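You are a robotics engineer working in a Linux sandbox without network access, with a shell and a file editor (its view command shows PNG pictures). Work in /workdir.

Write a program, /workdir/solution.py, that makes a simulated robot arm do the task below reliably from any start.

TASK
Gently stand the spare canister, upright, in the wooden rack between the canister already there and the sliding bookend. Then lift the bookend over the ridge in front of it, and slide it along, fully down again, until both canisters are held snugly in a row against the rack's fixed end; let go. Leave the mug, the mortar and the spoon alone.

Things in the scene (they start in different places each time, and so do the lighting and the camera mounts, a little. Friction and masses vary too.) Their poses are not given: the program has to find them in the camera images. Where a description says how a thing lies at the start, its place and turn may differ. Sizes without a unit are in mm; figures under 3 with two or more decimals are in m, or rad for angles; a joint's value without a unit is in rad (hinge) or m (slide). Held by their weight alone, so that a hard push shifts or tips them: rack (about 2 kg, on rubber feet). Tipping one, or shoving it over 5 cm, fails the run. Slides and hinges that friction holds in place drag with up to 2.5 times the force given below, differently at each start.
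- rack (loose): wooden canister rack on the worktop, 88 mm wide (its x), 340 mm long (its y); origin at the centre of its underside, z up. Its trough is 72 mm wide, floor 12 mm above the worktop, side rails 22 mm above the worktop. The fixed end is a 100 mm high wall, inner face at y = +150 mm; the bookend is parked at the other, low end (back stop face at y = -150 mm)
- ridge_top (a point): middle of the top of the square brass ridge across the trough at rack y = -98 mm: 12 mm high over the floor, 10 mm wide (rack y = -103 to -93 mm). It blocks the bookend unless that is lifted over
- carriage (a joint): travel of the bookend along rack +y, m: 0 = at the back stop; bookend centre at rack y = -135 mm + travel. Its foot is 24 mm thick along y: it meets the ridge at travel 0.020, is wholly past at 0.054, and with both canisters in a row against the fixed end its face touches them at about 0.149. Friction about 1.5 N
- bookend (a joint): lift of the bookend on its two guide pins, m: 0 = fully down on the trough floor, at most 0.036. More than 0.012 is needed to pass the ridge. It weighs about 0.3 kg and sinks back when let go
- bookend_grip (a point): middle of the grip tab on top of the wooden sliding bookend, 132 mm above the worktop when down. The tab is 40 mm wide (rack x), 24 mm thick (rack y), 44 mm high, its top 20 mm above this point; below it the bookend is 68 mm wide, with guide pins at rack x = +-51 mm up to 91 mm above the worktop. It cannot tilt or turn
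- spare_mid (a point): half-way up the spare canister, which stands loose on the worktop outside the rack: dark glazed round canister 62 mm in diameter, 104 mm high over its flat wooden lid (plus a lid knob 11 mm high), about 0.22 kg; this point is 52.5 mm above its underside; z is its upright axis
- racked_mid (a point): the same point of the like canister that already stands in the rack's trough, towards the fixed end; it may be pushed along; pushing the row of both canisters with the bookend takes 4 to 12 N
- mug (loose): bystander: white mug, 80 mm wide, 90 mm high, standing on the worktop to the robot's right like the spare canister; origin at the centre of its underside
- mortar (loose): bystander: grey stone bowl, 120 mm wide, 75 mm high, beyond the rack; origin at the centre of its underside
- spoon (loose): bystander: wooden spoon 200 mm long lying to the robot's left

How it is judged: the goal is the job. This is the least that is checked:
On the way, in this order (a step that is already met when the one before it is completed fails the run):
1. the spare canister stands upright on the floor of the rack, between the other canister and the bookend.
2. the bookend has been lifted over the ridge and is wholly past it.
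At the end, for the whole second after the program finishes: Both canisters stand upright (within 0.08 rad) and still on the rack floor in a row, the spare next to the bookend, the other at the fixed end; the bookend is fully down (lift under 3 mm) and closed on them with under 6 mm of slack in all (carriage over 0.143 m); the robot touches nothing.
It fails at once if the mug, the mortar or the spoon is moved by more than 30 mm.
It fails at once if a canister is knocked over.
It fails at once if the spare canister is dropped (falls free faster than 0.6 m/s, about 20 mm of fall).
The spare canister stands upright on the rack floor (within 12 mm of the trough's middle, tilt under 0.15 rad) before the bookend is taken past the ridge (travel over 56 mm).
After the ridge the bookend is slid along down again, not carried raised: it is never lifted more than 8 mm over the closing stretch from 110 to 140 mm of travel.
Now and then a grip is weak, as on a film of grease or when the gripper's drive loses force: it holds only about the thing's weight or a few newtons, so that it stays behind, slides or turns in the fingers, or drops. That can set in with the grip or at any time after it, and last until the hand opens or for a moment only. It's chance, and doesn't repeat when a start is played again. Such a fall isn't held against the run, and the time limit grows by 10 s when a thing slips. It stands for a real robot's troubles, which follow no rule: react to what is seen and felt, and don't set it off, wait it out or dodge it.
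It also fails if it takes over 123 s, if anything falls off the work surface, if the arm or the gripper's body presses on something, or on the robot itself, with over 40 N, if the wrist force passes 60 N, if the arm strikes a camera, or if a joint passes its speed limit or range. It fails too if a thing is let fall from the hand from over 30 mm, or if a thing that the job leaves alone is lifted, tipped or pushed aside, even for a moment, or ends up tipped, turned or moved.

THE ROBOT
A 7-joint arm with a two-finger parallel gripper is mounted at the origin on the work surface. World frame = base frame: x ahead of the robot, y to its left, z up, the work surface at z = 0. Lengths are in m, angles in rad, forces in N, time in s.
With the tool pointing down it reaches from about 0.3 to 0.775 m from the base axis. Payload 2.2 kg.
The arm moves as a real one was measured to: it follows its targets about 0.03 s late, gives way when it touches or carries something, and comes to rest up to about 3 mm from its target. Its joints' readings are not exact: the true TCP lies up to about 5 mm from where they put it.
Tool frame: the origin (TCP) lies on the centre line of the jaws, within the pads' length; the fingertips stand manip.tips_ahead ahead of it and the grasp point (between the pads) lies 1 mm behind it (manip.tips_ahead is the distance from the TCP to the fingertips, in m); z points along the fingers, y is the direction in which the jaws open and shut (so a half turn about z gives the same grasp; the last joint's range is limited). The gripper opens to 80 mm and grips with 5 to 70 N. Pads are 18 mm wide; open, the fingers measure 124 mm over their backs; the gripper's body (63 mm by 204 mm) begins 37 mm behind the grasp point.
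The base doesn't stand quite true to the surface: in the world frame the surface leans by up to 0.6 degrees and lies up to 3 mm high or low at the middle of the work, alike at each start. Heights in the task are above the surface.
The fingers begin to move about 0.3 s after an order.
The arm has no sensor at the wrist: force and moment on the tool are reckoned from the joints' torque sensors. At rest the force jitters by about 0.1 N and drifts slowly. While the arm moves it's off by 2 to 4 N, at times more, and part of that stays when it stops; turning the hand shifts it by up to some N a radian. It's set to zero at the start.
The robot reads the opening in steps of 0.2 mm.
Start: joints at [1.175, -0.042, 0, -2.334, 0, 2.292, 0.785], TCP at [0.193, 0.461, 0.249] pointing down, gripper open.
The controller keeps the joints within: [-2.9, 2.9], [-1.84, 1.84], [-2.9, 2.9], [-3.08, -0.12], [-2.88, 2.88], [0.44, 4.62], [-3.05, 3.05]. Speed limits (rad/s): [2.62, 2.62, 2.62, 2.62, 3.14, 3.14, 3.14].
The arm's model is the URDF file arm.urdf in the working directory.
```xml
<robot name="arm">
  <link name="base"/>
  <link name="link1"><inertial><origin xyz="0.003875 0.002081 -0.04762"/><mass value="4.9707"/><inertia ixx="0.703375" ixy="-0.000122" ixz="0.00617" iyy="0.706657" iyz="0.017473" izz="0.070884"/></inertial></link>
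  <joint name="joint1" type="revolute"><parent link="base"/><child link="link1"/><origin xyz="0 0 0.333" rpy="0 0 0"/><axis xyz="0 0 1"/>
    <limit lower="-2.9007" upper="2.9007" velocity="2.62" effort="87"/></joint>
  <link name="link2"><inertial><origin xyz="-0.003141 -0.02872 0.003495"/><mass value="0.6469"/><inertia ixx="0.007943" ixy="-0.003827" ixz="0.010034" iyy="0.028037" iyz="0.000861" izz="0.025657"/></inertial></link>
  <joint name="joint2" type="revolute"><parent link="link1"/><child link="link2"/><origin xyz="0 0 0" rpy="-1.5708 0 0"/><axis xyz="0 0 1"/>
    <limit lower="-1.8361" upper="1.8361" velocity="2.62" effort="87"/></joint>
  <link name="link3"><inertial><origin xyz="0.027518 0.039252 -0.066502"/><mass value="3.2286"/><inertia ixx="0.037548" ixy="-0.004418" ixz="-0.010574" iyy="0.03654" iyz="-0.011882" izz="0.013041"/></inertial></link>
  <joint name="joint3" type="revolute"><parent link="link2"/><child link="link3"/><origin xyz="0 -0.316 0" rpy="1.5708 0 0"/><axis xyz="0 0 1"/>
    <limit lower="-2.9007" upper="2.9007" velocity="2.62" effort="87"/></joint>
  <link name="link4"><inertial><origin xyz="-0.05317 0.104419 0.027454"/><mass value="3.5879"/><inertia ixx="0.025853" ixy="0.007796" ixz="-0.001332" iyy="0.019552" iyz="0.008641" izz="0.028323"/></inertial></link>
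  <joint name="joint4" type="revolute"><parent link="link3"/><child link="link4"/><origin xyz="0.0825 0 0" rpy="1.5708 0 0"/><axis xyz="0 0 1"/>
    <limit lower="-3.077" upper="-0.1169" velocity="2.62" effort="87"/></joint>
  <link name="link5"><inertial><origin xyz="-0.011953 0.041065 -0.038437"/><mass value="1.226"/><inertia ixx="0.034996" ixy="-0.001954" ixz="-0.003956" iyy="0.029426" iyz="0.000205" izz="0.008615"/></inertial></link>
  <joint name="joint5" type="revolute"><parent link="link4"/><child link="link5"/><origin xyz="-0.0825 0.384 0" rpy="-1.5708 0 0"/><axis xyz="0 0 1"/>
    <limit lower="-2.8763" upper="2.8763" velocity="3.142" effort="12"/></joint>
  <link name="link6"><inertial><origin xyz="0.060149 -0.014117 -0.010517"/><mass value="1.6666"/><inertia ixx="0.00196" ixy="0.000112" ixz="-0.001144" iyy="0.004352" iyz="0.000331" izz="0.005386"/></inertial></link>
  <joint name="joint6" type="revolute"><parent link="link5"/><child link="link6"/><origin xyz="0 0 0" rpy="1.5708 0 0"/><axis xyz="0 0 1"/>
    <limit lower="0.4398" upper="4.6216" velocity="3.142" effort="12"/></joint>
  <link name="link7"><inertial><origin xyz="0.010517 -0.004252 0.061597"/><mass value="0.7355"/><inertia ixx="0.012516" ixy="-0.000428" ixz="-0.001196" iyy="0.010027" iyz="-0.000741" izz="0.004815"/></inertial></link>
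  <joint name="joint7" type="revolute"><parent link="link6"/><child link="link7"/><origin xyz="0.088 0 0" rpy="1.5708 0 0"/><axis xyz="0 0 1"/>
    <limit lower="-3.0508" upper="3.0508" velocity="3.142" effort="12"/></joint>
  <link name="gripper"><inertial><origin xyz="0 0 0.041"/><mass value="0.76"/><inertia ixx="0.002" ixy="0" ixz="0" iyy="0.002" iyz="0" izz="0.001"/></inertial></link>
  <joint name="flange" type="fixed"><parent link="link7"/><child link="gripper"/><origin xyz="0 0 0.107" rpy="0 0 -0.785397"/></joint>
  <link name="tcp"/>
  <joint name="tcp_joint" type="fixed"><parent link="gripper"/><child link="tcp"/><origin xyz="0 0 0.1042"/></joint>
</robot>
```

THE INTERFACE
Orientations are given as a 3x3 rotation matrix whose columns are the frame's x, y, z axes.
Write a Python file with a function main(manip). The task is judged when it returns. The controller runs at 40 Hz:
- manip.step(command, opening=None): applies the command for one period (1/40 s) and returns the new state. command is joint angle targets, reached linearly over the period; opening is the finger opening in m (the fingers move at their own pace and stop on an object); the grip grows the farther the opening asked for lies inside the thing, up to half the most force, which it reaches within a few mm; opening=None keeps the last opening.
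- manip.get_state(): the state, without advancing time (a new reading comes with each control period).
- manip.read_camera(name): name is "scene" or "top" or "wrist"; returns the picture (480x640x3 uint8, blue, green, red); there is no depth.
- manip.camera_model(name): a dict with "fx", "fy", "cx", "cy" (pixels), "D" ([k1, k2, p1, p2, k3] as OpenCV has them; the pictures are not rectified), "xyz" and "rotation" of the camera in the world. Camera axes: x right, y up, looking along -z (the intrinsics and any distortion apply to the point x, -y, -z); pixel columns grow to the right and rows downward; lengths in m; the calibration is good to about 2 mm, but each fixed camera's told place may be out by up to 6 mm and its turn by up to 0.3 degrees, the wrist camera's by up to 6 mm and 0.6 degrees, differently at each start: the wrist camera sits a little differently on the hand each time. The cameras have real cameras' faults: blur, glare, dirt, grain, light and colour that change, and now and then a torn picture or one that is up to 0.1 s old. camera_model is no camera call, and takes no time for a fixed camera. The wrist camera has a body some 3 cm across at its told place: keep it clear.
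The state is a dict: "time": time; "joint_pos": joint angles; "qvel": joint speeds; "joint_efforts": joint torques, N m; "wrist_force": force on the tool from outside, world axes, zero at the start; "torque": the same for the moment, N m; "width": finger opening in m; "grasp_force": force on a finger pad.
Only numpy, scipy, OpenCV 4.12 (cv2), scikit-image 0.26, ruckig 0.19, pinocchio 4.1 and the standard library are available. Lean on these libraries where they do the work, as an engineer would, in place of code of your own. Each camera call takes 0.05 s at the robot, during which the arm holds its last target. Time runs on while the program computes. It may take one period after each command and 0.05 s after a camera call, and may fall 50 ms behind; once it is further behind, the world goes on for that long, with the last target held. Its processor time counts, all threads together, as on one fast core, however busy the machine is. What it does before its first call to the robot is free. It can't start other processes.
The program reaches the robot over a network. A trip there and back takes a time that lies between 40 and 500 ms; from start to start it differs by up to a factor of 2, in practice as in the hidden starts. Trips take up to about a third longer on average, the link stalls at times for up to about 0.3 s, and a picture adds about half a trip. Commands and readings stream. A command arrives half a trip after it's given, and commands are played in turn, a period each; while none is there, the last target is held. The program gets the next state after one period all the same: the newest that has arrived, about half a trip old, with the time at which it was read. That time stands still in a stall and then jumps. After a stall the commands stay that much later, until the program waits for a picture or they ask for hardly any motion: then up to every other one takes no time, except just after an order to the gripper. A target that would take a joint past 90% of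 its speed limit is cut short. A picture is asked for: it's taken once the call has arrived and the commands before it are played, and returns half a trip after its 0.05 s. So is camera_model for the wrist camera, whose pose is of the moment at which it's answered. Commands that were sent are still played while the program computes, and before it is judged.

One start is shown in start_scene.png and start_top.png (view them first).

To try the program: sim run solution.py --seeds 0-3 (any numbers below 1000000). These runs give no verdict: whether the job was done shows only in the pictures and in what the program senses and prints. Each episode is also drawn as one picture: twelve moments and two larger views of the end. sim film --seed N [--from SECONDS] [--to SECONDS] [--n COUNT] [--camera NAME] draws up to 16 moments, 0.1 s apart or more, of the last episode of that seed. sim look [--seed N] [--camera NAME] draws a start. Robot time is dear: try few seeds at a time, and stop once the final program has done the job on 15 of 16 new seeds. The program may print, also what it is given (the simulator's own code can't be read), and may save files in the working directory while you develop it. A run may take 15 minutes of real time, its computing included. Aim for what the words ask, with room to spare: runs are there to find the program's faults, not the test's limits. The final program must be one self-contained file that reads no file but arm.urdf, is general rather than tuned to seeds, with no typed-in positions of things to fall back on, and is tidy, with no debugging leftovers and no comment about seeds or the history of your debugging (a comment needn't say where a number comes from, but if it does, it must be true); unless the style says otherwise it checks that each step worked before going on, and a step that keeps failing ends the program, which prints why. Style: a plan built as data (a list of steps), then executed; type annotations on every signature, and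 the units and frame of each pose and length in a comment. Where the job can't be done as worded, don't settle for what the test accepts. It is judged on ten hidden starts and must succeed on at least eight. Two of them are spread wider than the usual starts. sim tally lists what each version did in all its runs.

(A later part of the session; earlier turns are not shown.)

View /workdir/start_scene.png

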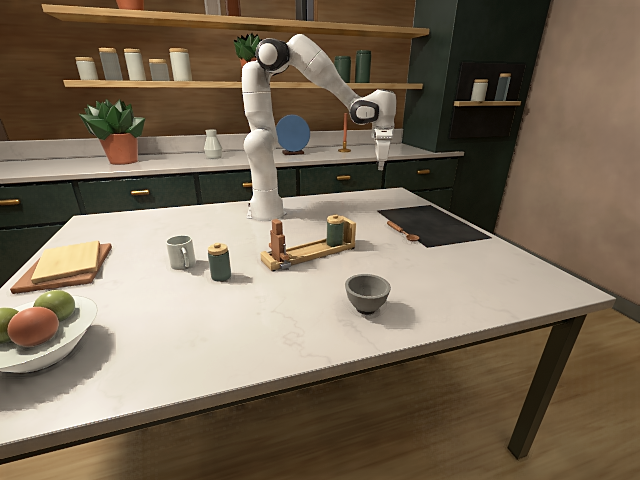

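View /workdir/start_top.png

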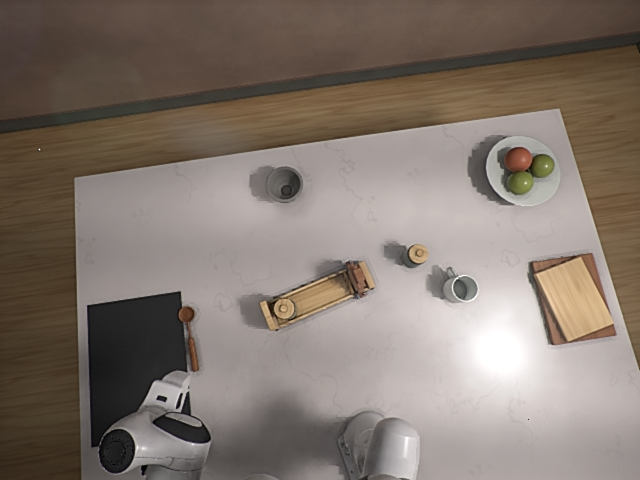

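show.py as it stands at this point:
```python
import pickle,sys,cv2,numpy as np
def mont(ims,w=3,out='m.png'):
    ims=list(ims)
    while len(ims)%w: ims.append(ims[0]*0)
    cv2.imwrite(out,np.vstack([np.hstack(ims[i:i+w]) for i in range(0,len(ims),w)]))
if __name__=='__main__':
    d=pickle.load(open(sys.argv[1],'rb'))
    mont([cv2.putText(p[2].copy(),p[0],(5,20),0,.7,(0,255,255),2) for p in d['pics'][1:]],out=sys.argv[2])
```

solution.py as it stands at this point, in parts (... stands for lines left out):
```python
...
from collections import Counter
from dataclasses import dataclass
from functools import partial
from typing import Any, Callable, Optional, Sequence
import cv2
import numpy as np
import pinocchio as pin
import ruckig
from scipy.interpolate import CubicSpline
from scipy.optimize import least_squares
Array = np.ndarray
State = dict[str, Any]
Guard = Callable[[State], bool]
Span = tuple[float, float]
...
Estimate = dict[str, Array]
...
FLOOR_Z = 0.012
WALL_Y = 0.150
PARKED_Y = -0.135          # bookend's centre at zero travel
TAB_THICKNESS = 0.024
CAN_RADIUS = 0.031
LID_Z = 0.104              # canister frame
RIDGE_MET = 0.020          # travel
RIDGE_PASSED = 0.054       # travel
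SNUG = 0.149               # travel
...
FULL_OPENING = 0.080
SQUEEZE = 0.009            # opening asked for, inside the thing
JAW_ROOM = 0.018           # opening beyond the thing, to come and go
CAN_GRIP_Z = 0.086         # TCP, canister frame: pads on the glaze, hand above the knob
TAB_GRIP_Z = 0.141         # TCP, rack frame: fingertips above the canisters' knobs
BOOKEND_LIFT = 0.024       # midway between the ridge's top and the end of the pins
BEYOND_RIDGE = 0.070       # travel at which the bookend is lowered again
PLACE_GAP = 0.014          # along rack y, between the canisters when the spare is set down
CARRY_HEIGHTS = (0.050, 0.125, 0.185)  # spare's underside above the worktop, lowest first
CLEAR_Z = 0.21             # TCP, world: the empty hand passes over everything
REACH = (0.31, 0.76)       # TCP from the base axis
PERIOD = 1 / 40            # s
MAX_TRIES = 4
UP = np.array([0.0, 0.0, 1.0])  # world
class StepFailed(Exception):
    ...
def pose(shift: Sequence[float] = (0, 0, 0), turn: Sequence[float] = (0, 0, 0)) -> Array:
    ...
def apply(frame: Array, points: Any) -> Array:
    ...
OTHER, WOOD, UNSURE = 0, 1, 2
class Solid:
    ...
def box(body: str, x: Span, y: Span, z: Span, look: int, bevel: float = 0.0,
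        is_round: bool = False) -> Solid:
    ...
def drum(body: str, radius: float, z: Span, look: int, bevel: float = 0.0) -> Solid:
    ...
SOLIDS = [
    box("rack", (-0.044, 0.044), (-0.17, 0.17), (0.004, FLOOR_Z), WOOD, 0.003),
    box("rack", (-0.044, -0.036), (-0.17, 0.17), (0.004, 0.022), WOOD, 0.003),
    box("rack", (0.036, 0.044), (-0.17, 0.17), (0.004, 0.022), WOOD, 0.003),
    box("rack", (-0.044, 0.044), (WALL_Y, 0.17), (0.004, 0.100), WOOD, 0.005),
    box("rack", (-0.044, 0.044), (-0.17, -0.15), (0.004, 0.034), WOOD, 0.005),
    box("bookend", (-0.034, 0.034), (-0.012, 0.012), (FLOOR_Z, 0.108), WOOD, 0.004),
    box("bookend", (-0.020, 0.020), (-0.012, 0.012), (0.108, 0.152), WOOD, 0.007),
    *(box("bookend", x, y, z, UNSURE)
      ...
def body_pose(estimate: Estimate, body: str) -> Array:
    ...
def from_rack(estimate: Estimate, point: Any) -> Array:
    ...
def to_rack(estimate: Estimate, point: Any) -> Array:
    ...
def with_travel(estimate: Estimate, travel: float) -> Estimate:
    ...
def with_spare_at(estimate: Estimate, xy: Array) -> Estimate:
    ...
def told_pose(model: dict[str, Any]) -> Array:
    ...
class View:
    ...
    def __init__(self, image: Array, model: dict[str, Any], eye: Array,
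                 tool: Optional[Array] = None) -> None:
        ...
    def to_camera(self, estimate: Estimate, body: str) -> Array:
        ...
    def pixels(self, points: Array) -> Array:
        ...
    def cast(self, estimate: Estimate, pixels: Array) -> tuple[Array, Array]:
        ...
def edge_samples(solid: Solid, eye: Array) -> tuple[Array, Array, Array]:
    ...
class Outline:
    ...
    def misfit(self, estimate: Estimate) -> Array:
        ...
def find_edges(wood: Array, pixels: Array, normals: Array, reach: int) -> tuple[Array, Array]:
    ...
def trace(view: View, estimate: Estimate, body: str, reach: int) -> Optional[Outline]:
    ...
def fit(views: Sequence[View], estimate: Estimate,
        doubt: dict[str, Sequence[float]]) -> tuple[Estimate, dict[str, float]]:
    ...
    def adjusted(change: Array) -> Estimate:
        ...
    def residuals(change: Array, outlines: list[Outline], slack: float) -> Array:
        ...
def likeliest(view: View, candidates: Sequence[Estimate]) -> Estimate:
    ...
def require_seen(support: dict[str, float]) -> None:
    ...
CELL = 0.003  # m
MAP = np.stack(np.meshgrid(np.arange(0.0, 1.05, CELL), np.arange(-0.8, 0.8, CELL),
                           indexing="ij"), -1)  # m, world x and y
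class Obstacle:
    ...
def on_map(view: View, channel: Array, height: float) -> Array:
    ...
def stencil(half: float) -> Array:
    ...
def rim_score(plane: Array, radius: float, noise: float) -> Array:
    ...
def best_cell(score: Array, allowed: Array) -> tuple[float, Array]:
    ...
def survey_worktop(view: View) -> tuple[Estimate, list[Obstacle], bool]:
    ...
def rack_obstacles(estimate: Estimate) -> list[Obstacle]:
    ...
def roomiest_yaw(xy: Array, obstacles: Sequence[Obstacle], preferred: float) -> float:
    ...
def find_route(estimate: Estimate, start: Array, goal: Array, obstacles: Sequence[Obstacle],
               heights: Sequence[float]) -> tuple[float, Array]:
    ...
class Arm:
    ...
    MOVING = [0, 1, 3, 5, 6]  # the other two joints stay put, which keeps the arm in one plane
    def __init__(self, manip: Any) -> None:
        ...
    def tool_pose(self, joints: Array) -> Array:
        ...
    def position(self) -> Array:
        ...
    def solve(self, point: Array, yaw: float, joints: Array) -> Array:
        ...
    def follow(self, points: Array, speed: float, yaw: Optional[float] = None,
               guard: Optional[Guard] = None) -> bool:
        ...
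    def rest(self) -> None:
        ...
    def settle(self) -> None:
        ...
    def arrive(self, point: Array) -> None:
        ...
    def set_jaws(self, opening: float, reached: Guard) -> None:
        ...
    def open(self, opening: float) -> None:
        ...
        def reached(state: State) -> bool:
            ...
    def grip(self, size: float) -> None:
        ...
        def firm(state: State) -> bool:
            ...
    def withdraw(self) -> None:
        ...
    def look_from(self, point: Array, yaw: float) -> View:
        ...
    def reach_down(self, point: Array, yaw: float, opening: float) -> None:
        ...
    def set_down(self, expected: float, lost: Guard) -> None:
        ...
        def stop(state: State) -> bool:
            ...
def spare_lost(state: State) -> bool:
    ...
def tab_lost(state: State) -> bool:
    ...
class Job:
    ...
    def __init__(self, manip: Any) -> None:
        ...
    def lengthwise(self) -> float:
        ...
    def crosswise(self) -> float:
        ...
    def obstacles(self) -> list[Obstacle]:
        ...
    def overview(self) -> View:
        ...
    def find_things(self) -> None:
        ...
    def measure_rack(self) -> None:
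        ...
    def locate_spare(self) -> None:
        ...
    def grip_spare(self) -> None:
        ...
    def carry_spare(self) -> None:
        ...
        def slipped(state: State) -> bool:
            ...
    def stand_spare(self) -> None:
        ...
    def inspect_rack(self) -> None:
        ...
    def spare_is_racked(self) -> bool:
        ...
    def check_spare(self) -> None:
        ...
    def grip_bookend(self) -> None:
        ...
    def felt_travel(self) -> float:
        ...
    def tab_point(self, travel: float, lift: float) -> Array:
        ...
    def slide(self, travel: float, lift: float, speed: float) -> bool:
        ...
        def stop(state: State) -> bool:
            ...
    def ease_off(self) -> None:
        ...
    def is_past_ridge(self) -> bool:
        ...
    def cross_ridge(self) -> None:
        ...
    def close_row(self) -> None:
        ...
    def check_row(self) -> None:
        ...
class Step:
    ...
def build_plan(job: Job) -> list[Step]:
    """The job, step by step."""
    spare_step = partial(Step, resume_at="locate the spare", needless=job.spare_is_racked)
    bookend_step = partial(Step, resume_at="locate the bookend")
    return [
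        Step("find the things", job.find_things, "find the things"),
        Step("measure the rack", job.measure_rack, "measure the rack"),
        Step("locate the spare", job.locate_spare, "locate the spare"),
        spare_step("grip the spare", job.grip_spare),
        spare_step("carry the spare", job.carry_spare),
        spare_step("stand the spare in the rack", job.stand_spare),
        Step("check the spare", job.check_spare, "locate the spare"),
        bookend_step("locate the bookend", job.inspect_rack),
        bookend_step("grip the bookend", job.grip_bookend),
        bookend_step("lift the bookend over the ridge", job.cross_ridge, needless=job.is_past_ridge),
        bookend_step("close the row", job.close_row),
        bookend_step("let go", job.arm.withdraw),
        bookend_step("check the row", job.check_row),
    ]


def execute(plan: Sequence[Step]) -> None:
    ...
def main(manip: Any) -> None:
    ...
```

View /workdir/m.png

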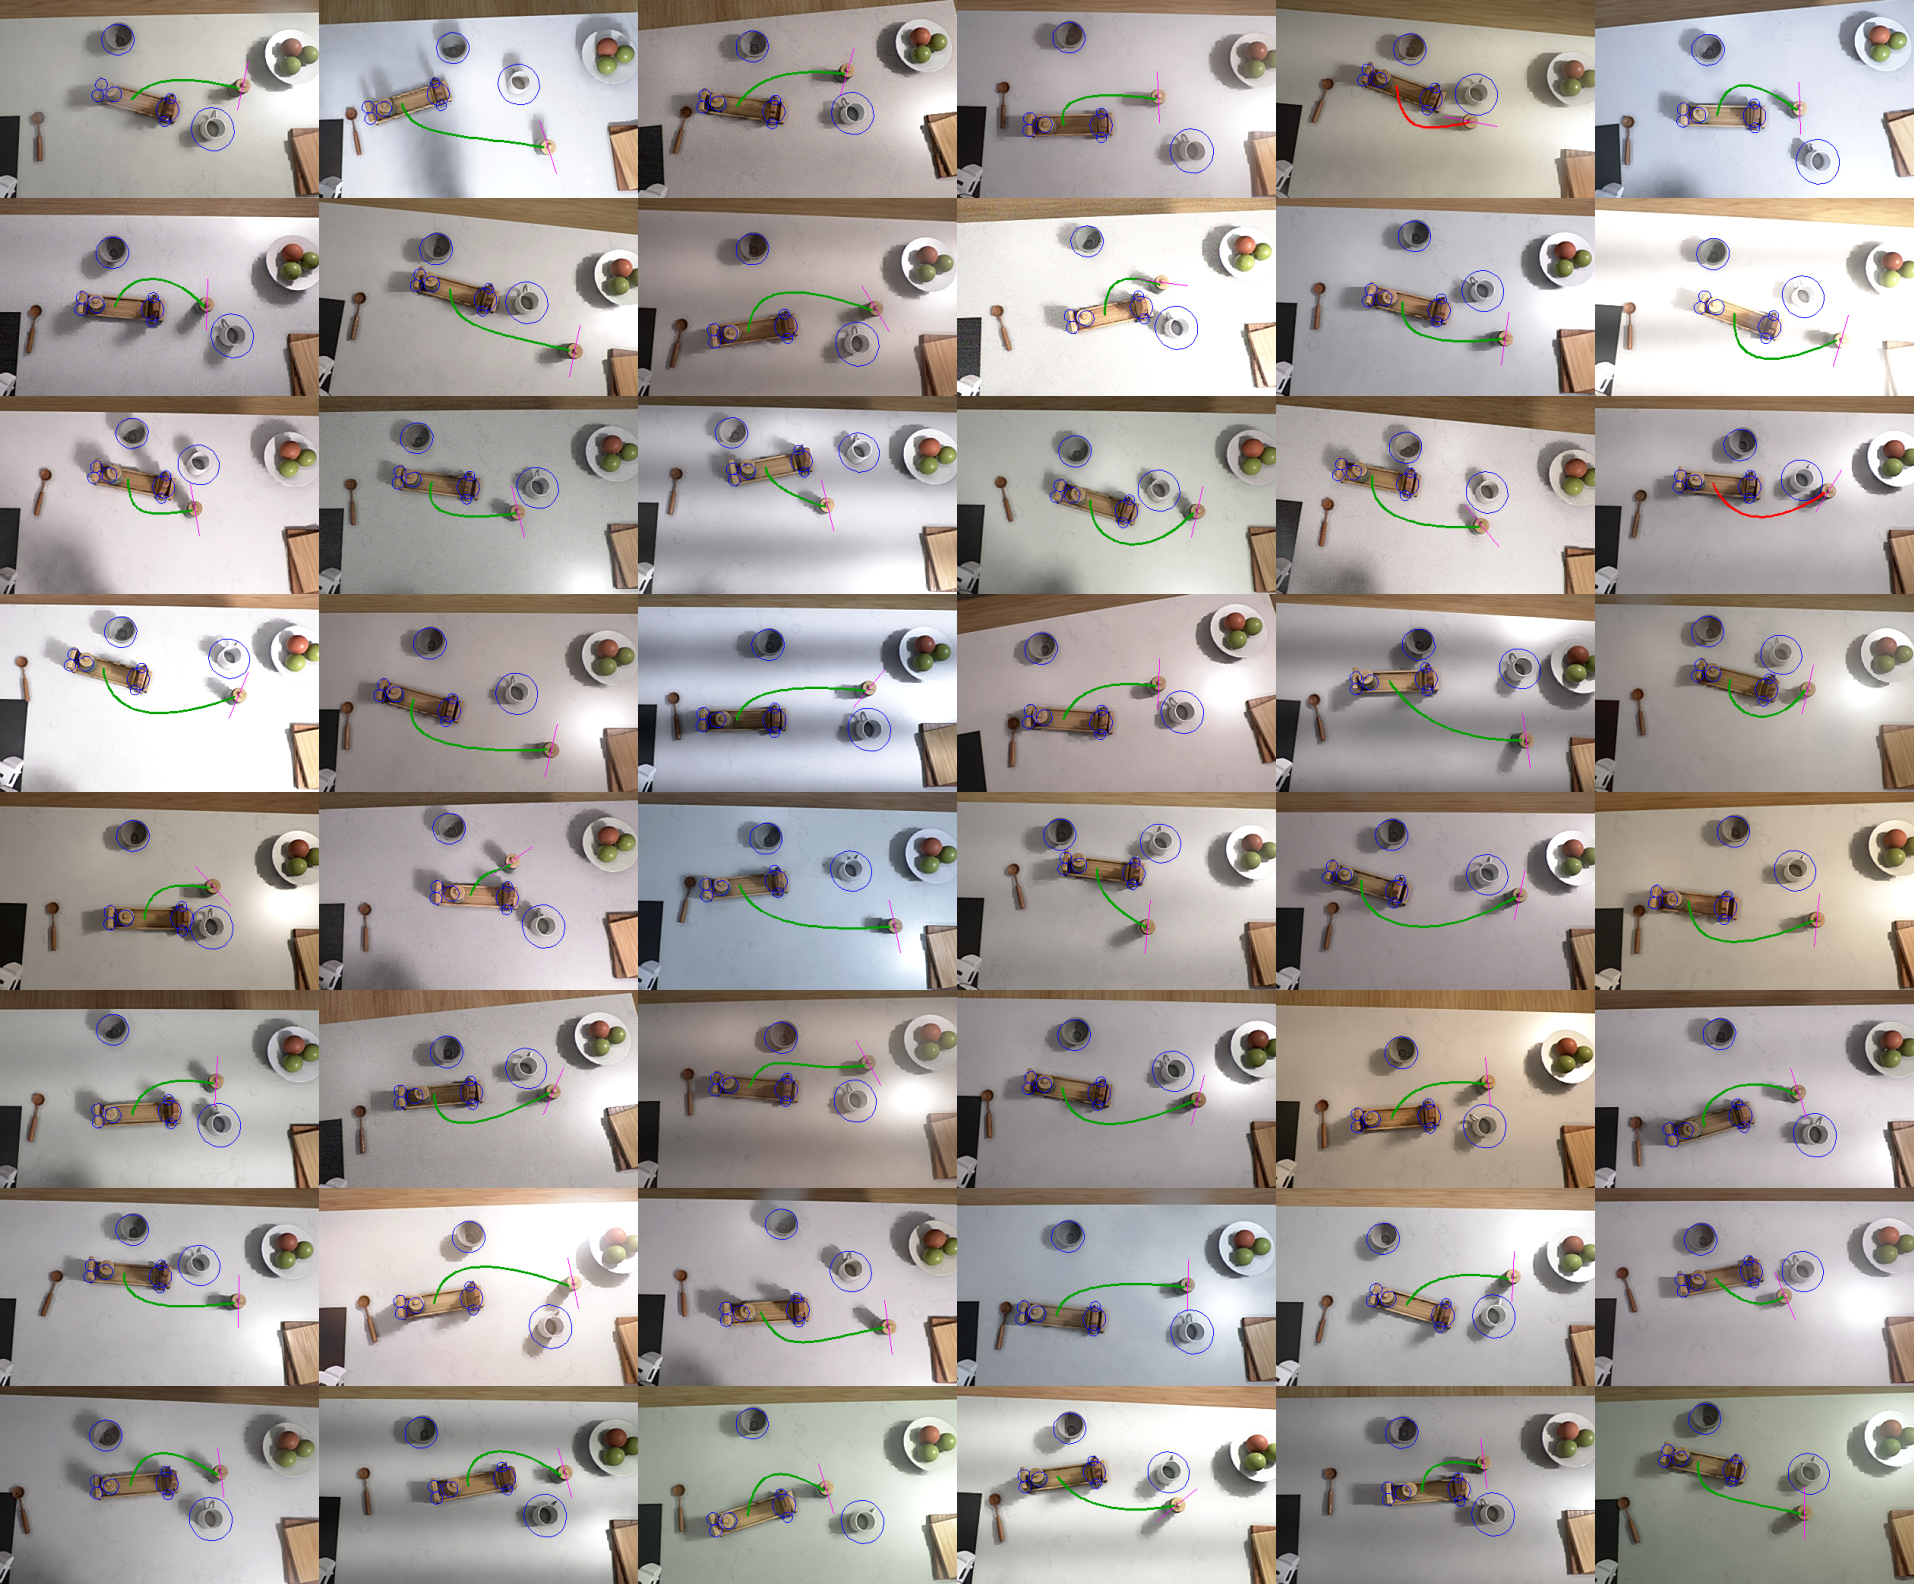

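```bash
cd /workdir; cat > dev.py <<'E'
import sys; sys.path.insert(0,'/workdir')
import solution as S, numpy as np, pickle, dataclasses, cv2
np.set_printoptions(precision=1,suppress=True,linewidth=200)
FITS=[]; LOG=[]; TAG=['']
of=S.fit; oi=S.View.__init__
def vinit(self,image,model,eye,tool=None): oi(self,image,model,eye,tool); self.args=(image,model,eye,tool)
S.View.__init__=vinit
def fit(views,e,doubt):
    r,sup=of(views,e,doubt); FITS.append((TAG[0],[v.args for v in views],e,doubt,r,sup))
    out={k:r[k]*1e3 for k in doubt}
    if 'spare' in doubt and 'rack' in doubt: out['spare']=np.r_[S.to_rack(r,r['spare'][:3]),r['spare'][3:]]*1e3
    print('   fit',' '.join(f"{k}{v}"+(f"({sup[k]:.2f})" if k in sup else '') for k,v in out.items())); return r,sup
S.fit=fit
class Proxy:
    def __init__(s,m,hook): s.m=m; s.hook=hook; s.job=None
    def __getattr__(s,n): return getattr(s.m,n)
    def step(s,q,o=None):
        if s.hook: o=s.hook(s,o)
        st=s.m.step(q,o); LOG.append((TAG[0],s.job.arm.target.copy(),np.array(q),st)); return st
def main(manip,hook=None):
    p=Proxy(manip,hook); job=p.job=S.Job(p)
    def wrap(st):
        def act():
            TAG[0]=st.name; n=len(LOG); st.action(); a=job.arm; s=manip.get_state()
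            F=np.array([l[3]['wrist_force'] for l in LOG[n:]] or [[0,0,0]])
            print(f"{s['time']:5.1f} {st.name}: tcp(rack)",S.to_rack(job.scene,a.position())*1e3,'err',(a.position()-a.target)*1e3,'Frange',np.ptp(F,axis=0))
        return dataclasses.replace(st,action=act)
    try: S.execute([wrap(s) for s in S.build_plan(job)])
    finally:
        name=f"d/run_{int(FITS[0][4]['rack'][0]*1e3)}_{int(FITS[0][4]['rack'][1]*1e3)}.pk"; print(name); pickle.dump(dict(fits=FITS,log=LOG),open(name,'wb'))
E
cat > ov.py <<'E'
import sys,pickle,cv2,numpy as np,solution as S
from show import mont
def draw(args,e,bodies,tag=''):
    v=S.View(*args); im=(255*(args[0]/255)**.7).astype(np.uint8)
    for b in bodies:
        o=S.trace(v,e,b,4) if b!='mount' else None
        if o is None: continue
        uv=v.pixels(S.apply(v.to_camera(e,b),o.points))
        for p,f,r in zip(uv,o.found,o.misfit(e)): cv2.circle(im,tuple(int(round(k)) for k in p),1,(0,255,0) if f and abs(r)<2.5 else (0,0,255) if f else (255,0,0),-1)
    return cv2.putText(im,tag,(5,20),0,.6,(0,255,255),2)
if __name__=='__main__':
    ims=[]
    for f in sys.argv[1:]:
        for tag,views,e,doubt,r,sup in pickle.load(open(f,'rb'))['fits'][1:]:
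            if tag!='locate the bookend': ims+=[draw(a,r,doubt,tag) for a in views]
    mont(ims,3)
E
sim run dev.py --seeds 0-1
```

```text
seed 0: ran (62.23 s, 1.55 s of it while the program computed)
  peaks (forces smoothed over 0.04 s; joint_speed as a share of its limit): {'wrist_N': 8.48, 'joint_speed': 0.6}
  printed:
      3.2 find the things: tcp(rack) [-481.3  298.4  248.6] err [0. 0. 0.] Frange [0 0 0]
       fit rack[ 554.2   29.8    5.1 -289.4    0.     0. ](1.00)
       fit rack[ 558.2   26.7    5.4 -287.9   -0.4    0.9](0.99) bookend[7.9](0.80) racked[  2.8 113.8](0.91) mount[ 3.2 -1.4  0.   4.3  6.8 -0.5]
     11.1 measure the rack: tcp(rack) [ -1.9  81.4 258.7] err [ 0.9 -0.4 -1. ] Frange [11.7 13.6  3.8]
       fit spare[ 596.6 -385.8    4.7   -2.8    6. ](1.00)
     13.8 locate the spare: tcp(rack) [ 156.6 -381.5  233.5] err [ 0.3 -0.5 -1. ] Frange [ 2.1 12.4  2.9]
     17.4 grip the spare: tcp(rack) [ 154.6 -384.7   84.7] err [ 0.2 -0.5 -0.5] Frange [2.8 2.  5.4]
     23.8 carry the spare: tcp(rack) [ -1.   36.7 133.7] err [-2.6 -1.5 -1.8] Frange [4.2 6.5 6.5]
     33.0 stand the spare in the rack: tcp(rack) [  2.5  38.7 104. ] err [   1.3   -0.5 -100.7] Frange [3.6 2.  8.5]
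       fit rack[ 558.4   27.1    5.2 -287.7   -0.4    0.9](1.00) bookend[7.7](0.84) racked[  2.6 113.5](0.88) spare[-1.1 38.4 12.1  0.3 20.8](1.00)
     35.6 check the spare: tcp(rack) [ 14.7  17.2 299.6] err [-0.1 -0.2 -0.6] Frange [7.2 4.9 5.6]
       fit rack[ 558.5   27.1    5.2 -287.8   -0.4    0.9](1.00) bookend[7.6](0.84) racked[  2.5 113.2](0.88) spare[-1.  38.5 12.5  2.8 20.8](1.00)
     37.4 locate the bookend: tcp(rack) [ 14.5  17.5 299.6] err [-0.2 -0.2 -0.4] Frange [0.2 0.2 0.4]
     41.3 grip the bookend: tcp(rack) [  -0.  -127.6  139.9] err [-0.1 -0.2 -1.1] Frange [2.9 5.5 4.4]
     50.4 lift the bookend over the ridge: tcp(rack) [  0.  -67.  139.5] err [-0.6 -1.9 -0. ] Frange [ 3.5  7.2 11.5]
     56.1 close the row: tcp(rack) [  0.   14.7 139.4] err [-0.4 -1.4 -0.2] Frange [4.2 6.4 5.9]
     58.7 let go: tcp(rack) [  0.7  16.  142.4] err [  0.6  -0.4 -62.4] Frange [3.4 7.9 3.6]
       fit rack[ 558.3   27.3    5.1 -287.    -0.4    0.9](1.00) bookend[148.7](0.90) racked[  2.9 119. ](0.87) spare[-3.8 56.7 12.2  6.9 50.6](0.98)
    The row is closed, with the bookend at 148.7 mm of travel.
     60.7 check the row: tcp(rack) [ 15.2  17.8 299. ] err [ 0.2  0.  -1.1] Frange [2.6 2.1 6.5]
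    d/run_554_29.pk
seed 1: ran (59.32 s, 1.57 s of it while the program computed)
  peaks (forces smoothed over 0.04 s; joint_speed as a share of its limit): {'wrist_N': 7.73, 'joint_speed': 0.59}
  printed:
      2.9 find the things: tcp(rack) [-301.5  301.4  248.6] err [0. 0. 0.] Frange [0 0 0]
       fit rack[563.  232.5   2.  266.    0.    0. ](0.97)
       fit rack[569.1 227.4   2.6 269.6  -3.3  -0.8](0.99) bookend[13.2](0.82) racked[-0.4 92.9](0.74) mount[ 2.7  4.9  0.   4.9  2.8 -1.8]
     10.2 measure the rack: tcp(rack) [ -2.2  85.  258.8] err [ 0.5 -0.4 -0.9] Frange [7.9 7.1 3. ]
       fit spare[ 356.7 -308.3    4.7  -14.     1. ](1.00)
     13.2 locate the spare: tcp(rack) [-349.  -448.2  235. ] err [ 0.9 -0.7 -0.9] Frange [2.6 5.3 2.6]
     16.6 grip the spare: tcp(rack) [-346.9 -459.6   85.7] err [ 0.3 -0.6 -0.7] Frange [2.2 3.6 4.9]
     23.0 carry the spare: tcp(rack) [  0.5  16.3 132.8] err [ 0.6 -0.5 -2.5] Frange [3.6 5.1 5.7]
     30.6 stand the spare in the rack: tcp(rack) [  2.   16.5 129.9] err [  2.1   0.1 -77.6] Frange [2.4 2.4 8.9]
       fit rack[568.8 227.7   2.2 269.8  -3.3  -0.8](1.00) bookend[12.6](0.94) racked[-0.2 93. ](0.67) spare[  4.   13.9  11.3 -16.  -54.3](0.85)
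     33.2 check the spare: tcp(rack) [ 15.2  16.  299.8] err [ 0.2 -0.6 -0.6] Frange [6.1 5.1 3.2]
       fit rack[568.9 227.8   2.  269.5  -3.3  -0.8](1.00) bookend[12.5](0.94) racked[-0.4 92.9](0.67) spare[  5.6  14.6  11.   -2.7 -73.2](0.87)
     35.0 locate the bookend: tcp(rack) [ 14.8  16.3 299.6] err [ 0.1 -0.6 -0.6] Frange [0.9 0.6 0.2]
     38.9 grip the bookend: tcp(rack) [  -0.1 -122.8  140. ] err [ 0.  -0.4 -1. ] Frange [2.7 5.5 4.8]
     47.7 lift the bookend over the ridge: tcp(rack) [ -0.1 -67.4 139.9] err [ 0.5 -2.4 -0. ] Frange [ 4.5  8.  11.2]
     53.3 close the row: tcp(rack) [ -0.3  14.1 140.1] err [ 0.1 -1.5  0.2] Frange [3.3 5.7 5.3]
     55.8 let go: tcp(rack) [  0.2  15.  140.8] err [  0.3  -0.5 -67.3] Frange [3.  8.4 3.7]
       fit rack[569.1 228.    2.4 269.1  -3.3  -0.8](0.97) bookend[149.4](0.54) racked[ -0.6 119.6](0.70) spare[  4.5  56.1  11.5  -2.9 -58.8](0.94)
    The row is closed, with the bookend at 149.4 mm of travel.
     57.8 check the row: tcp(rack) [ 15.   16.3 298.6] err [ 0.4 -0.4 -1. ] Frange [1.7 2.4 7.3]
    d/run_562_232.pk
seed 0 drawn, picture: /workdir/pics/film_9_0.png
seed 1 drawn, picture: /workdir/pics/film_9_1.png
2 run
```

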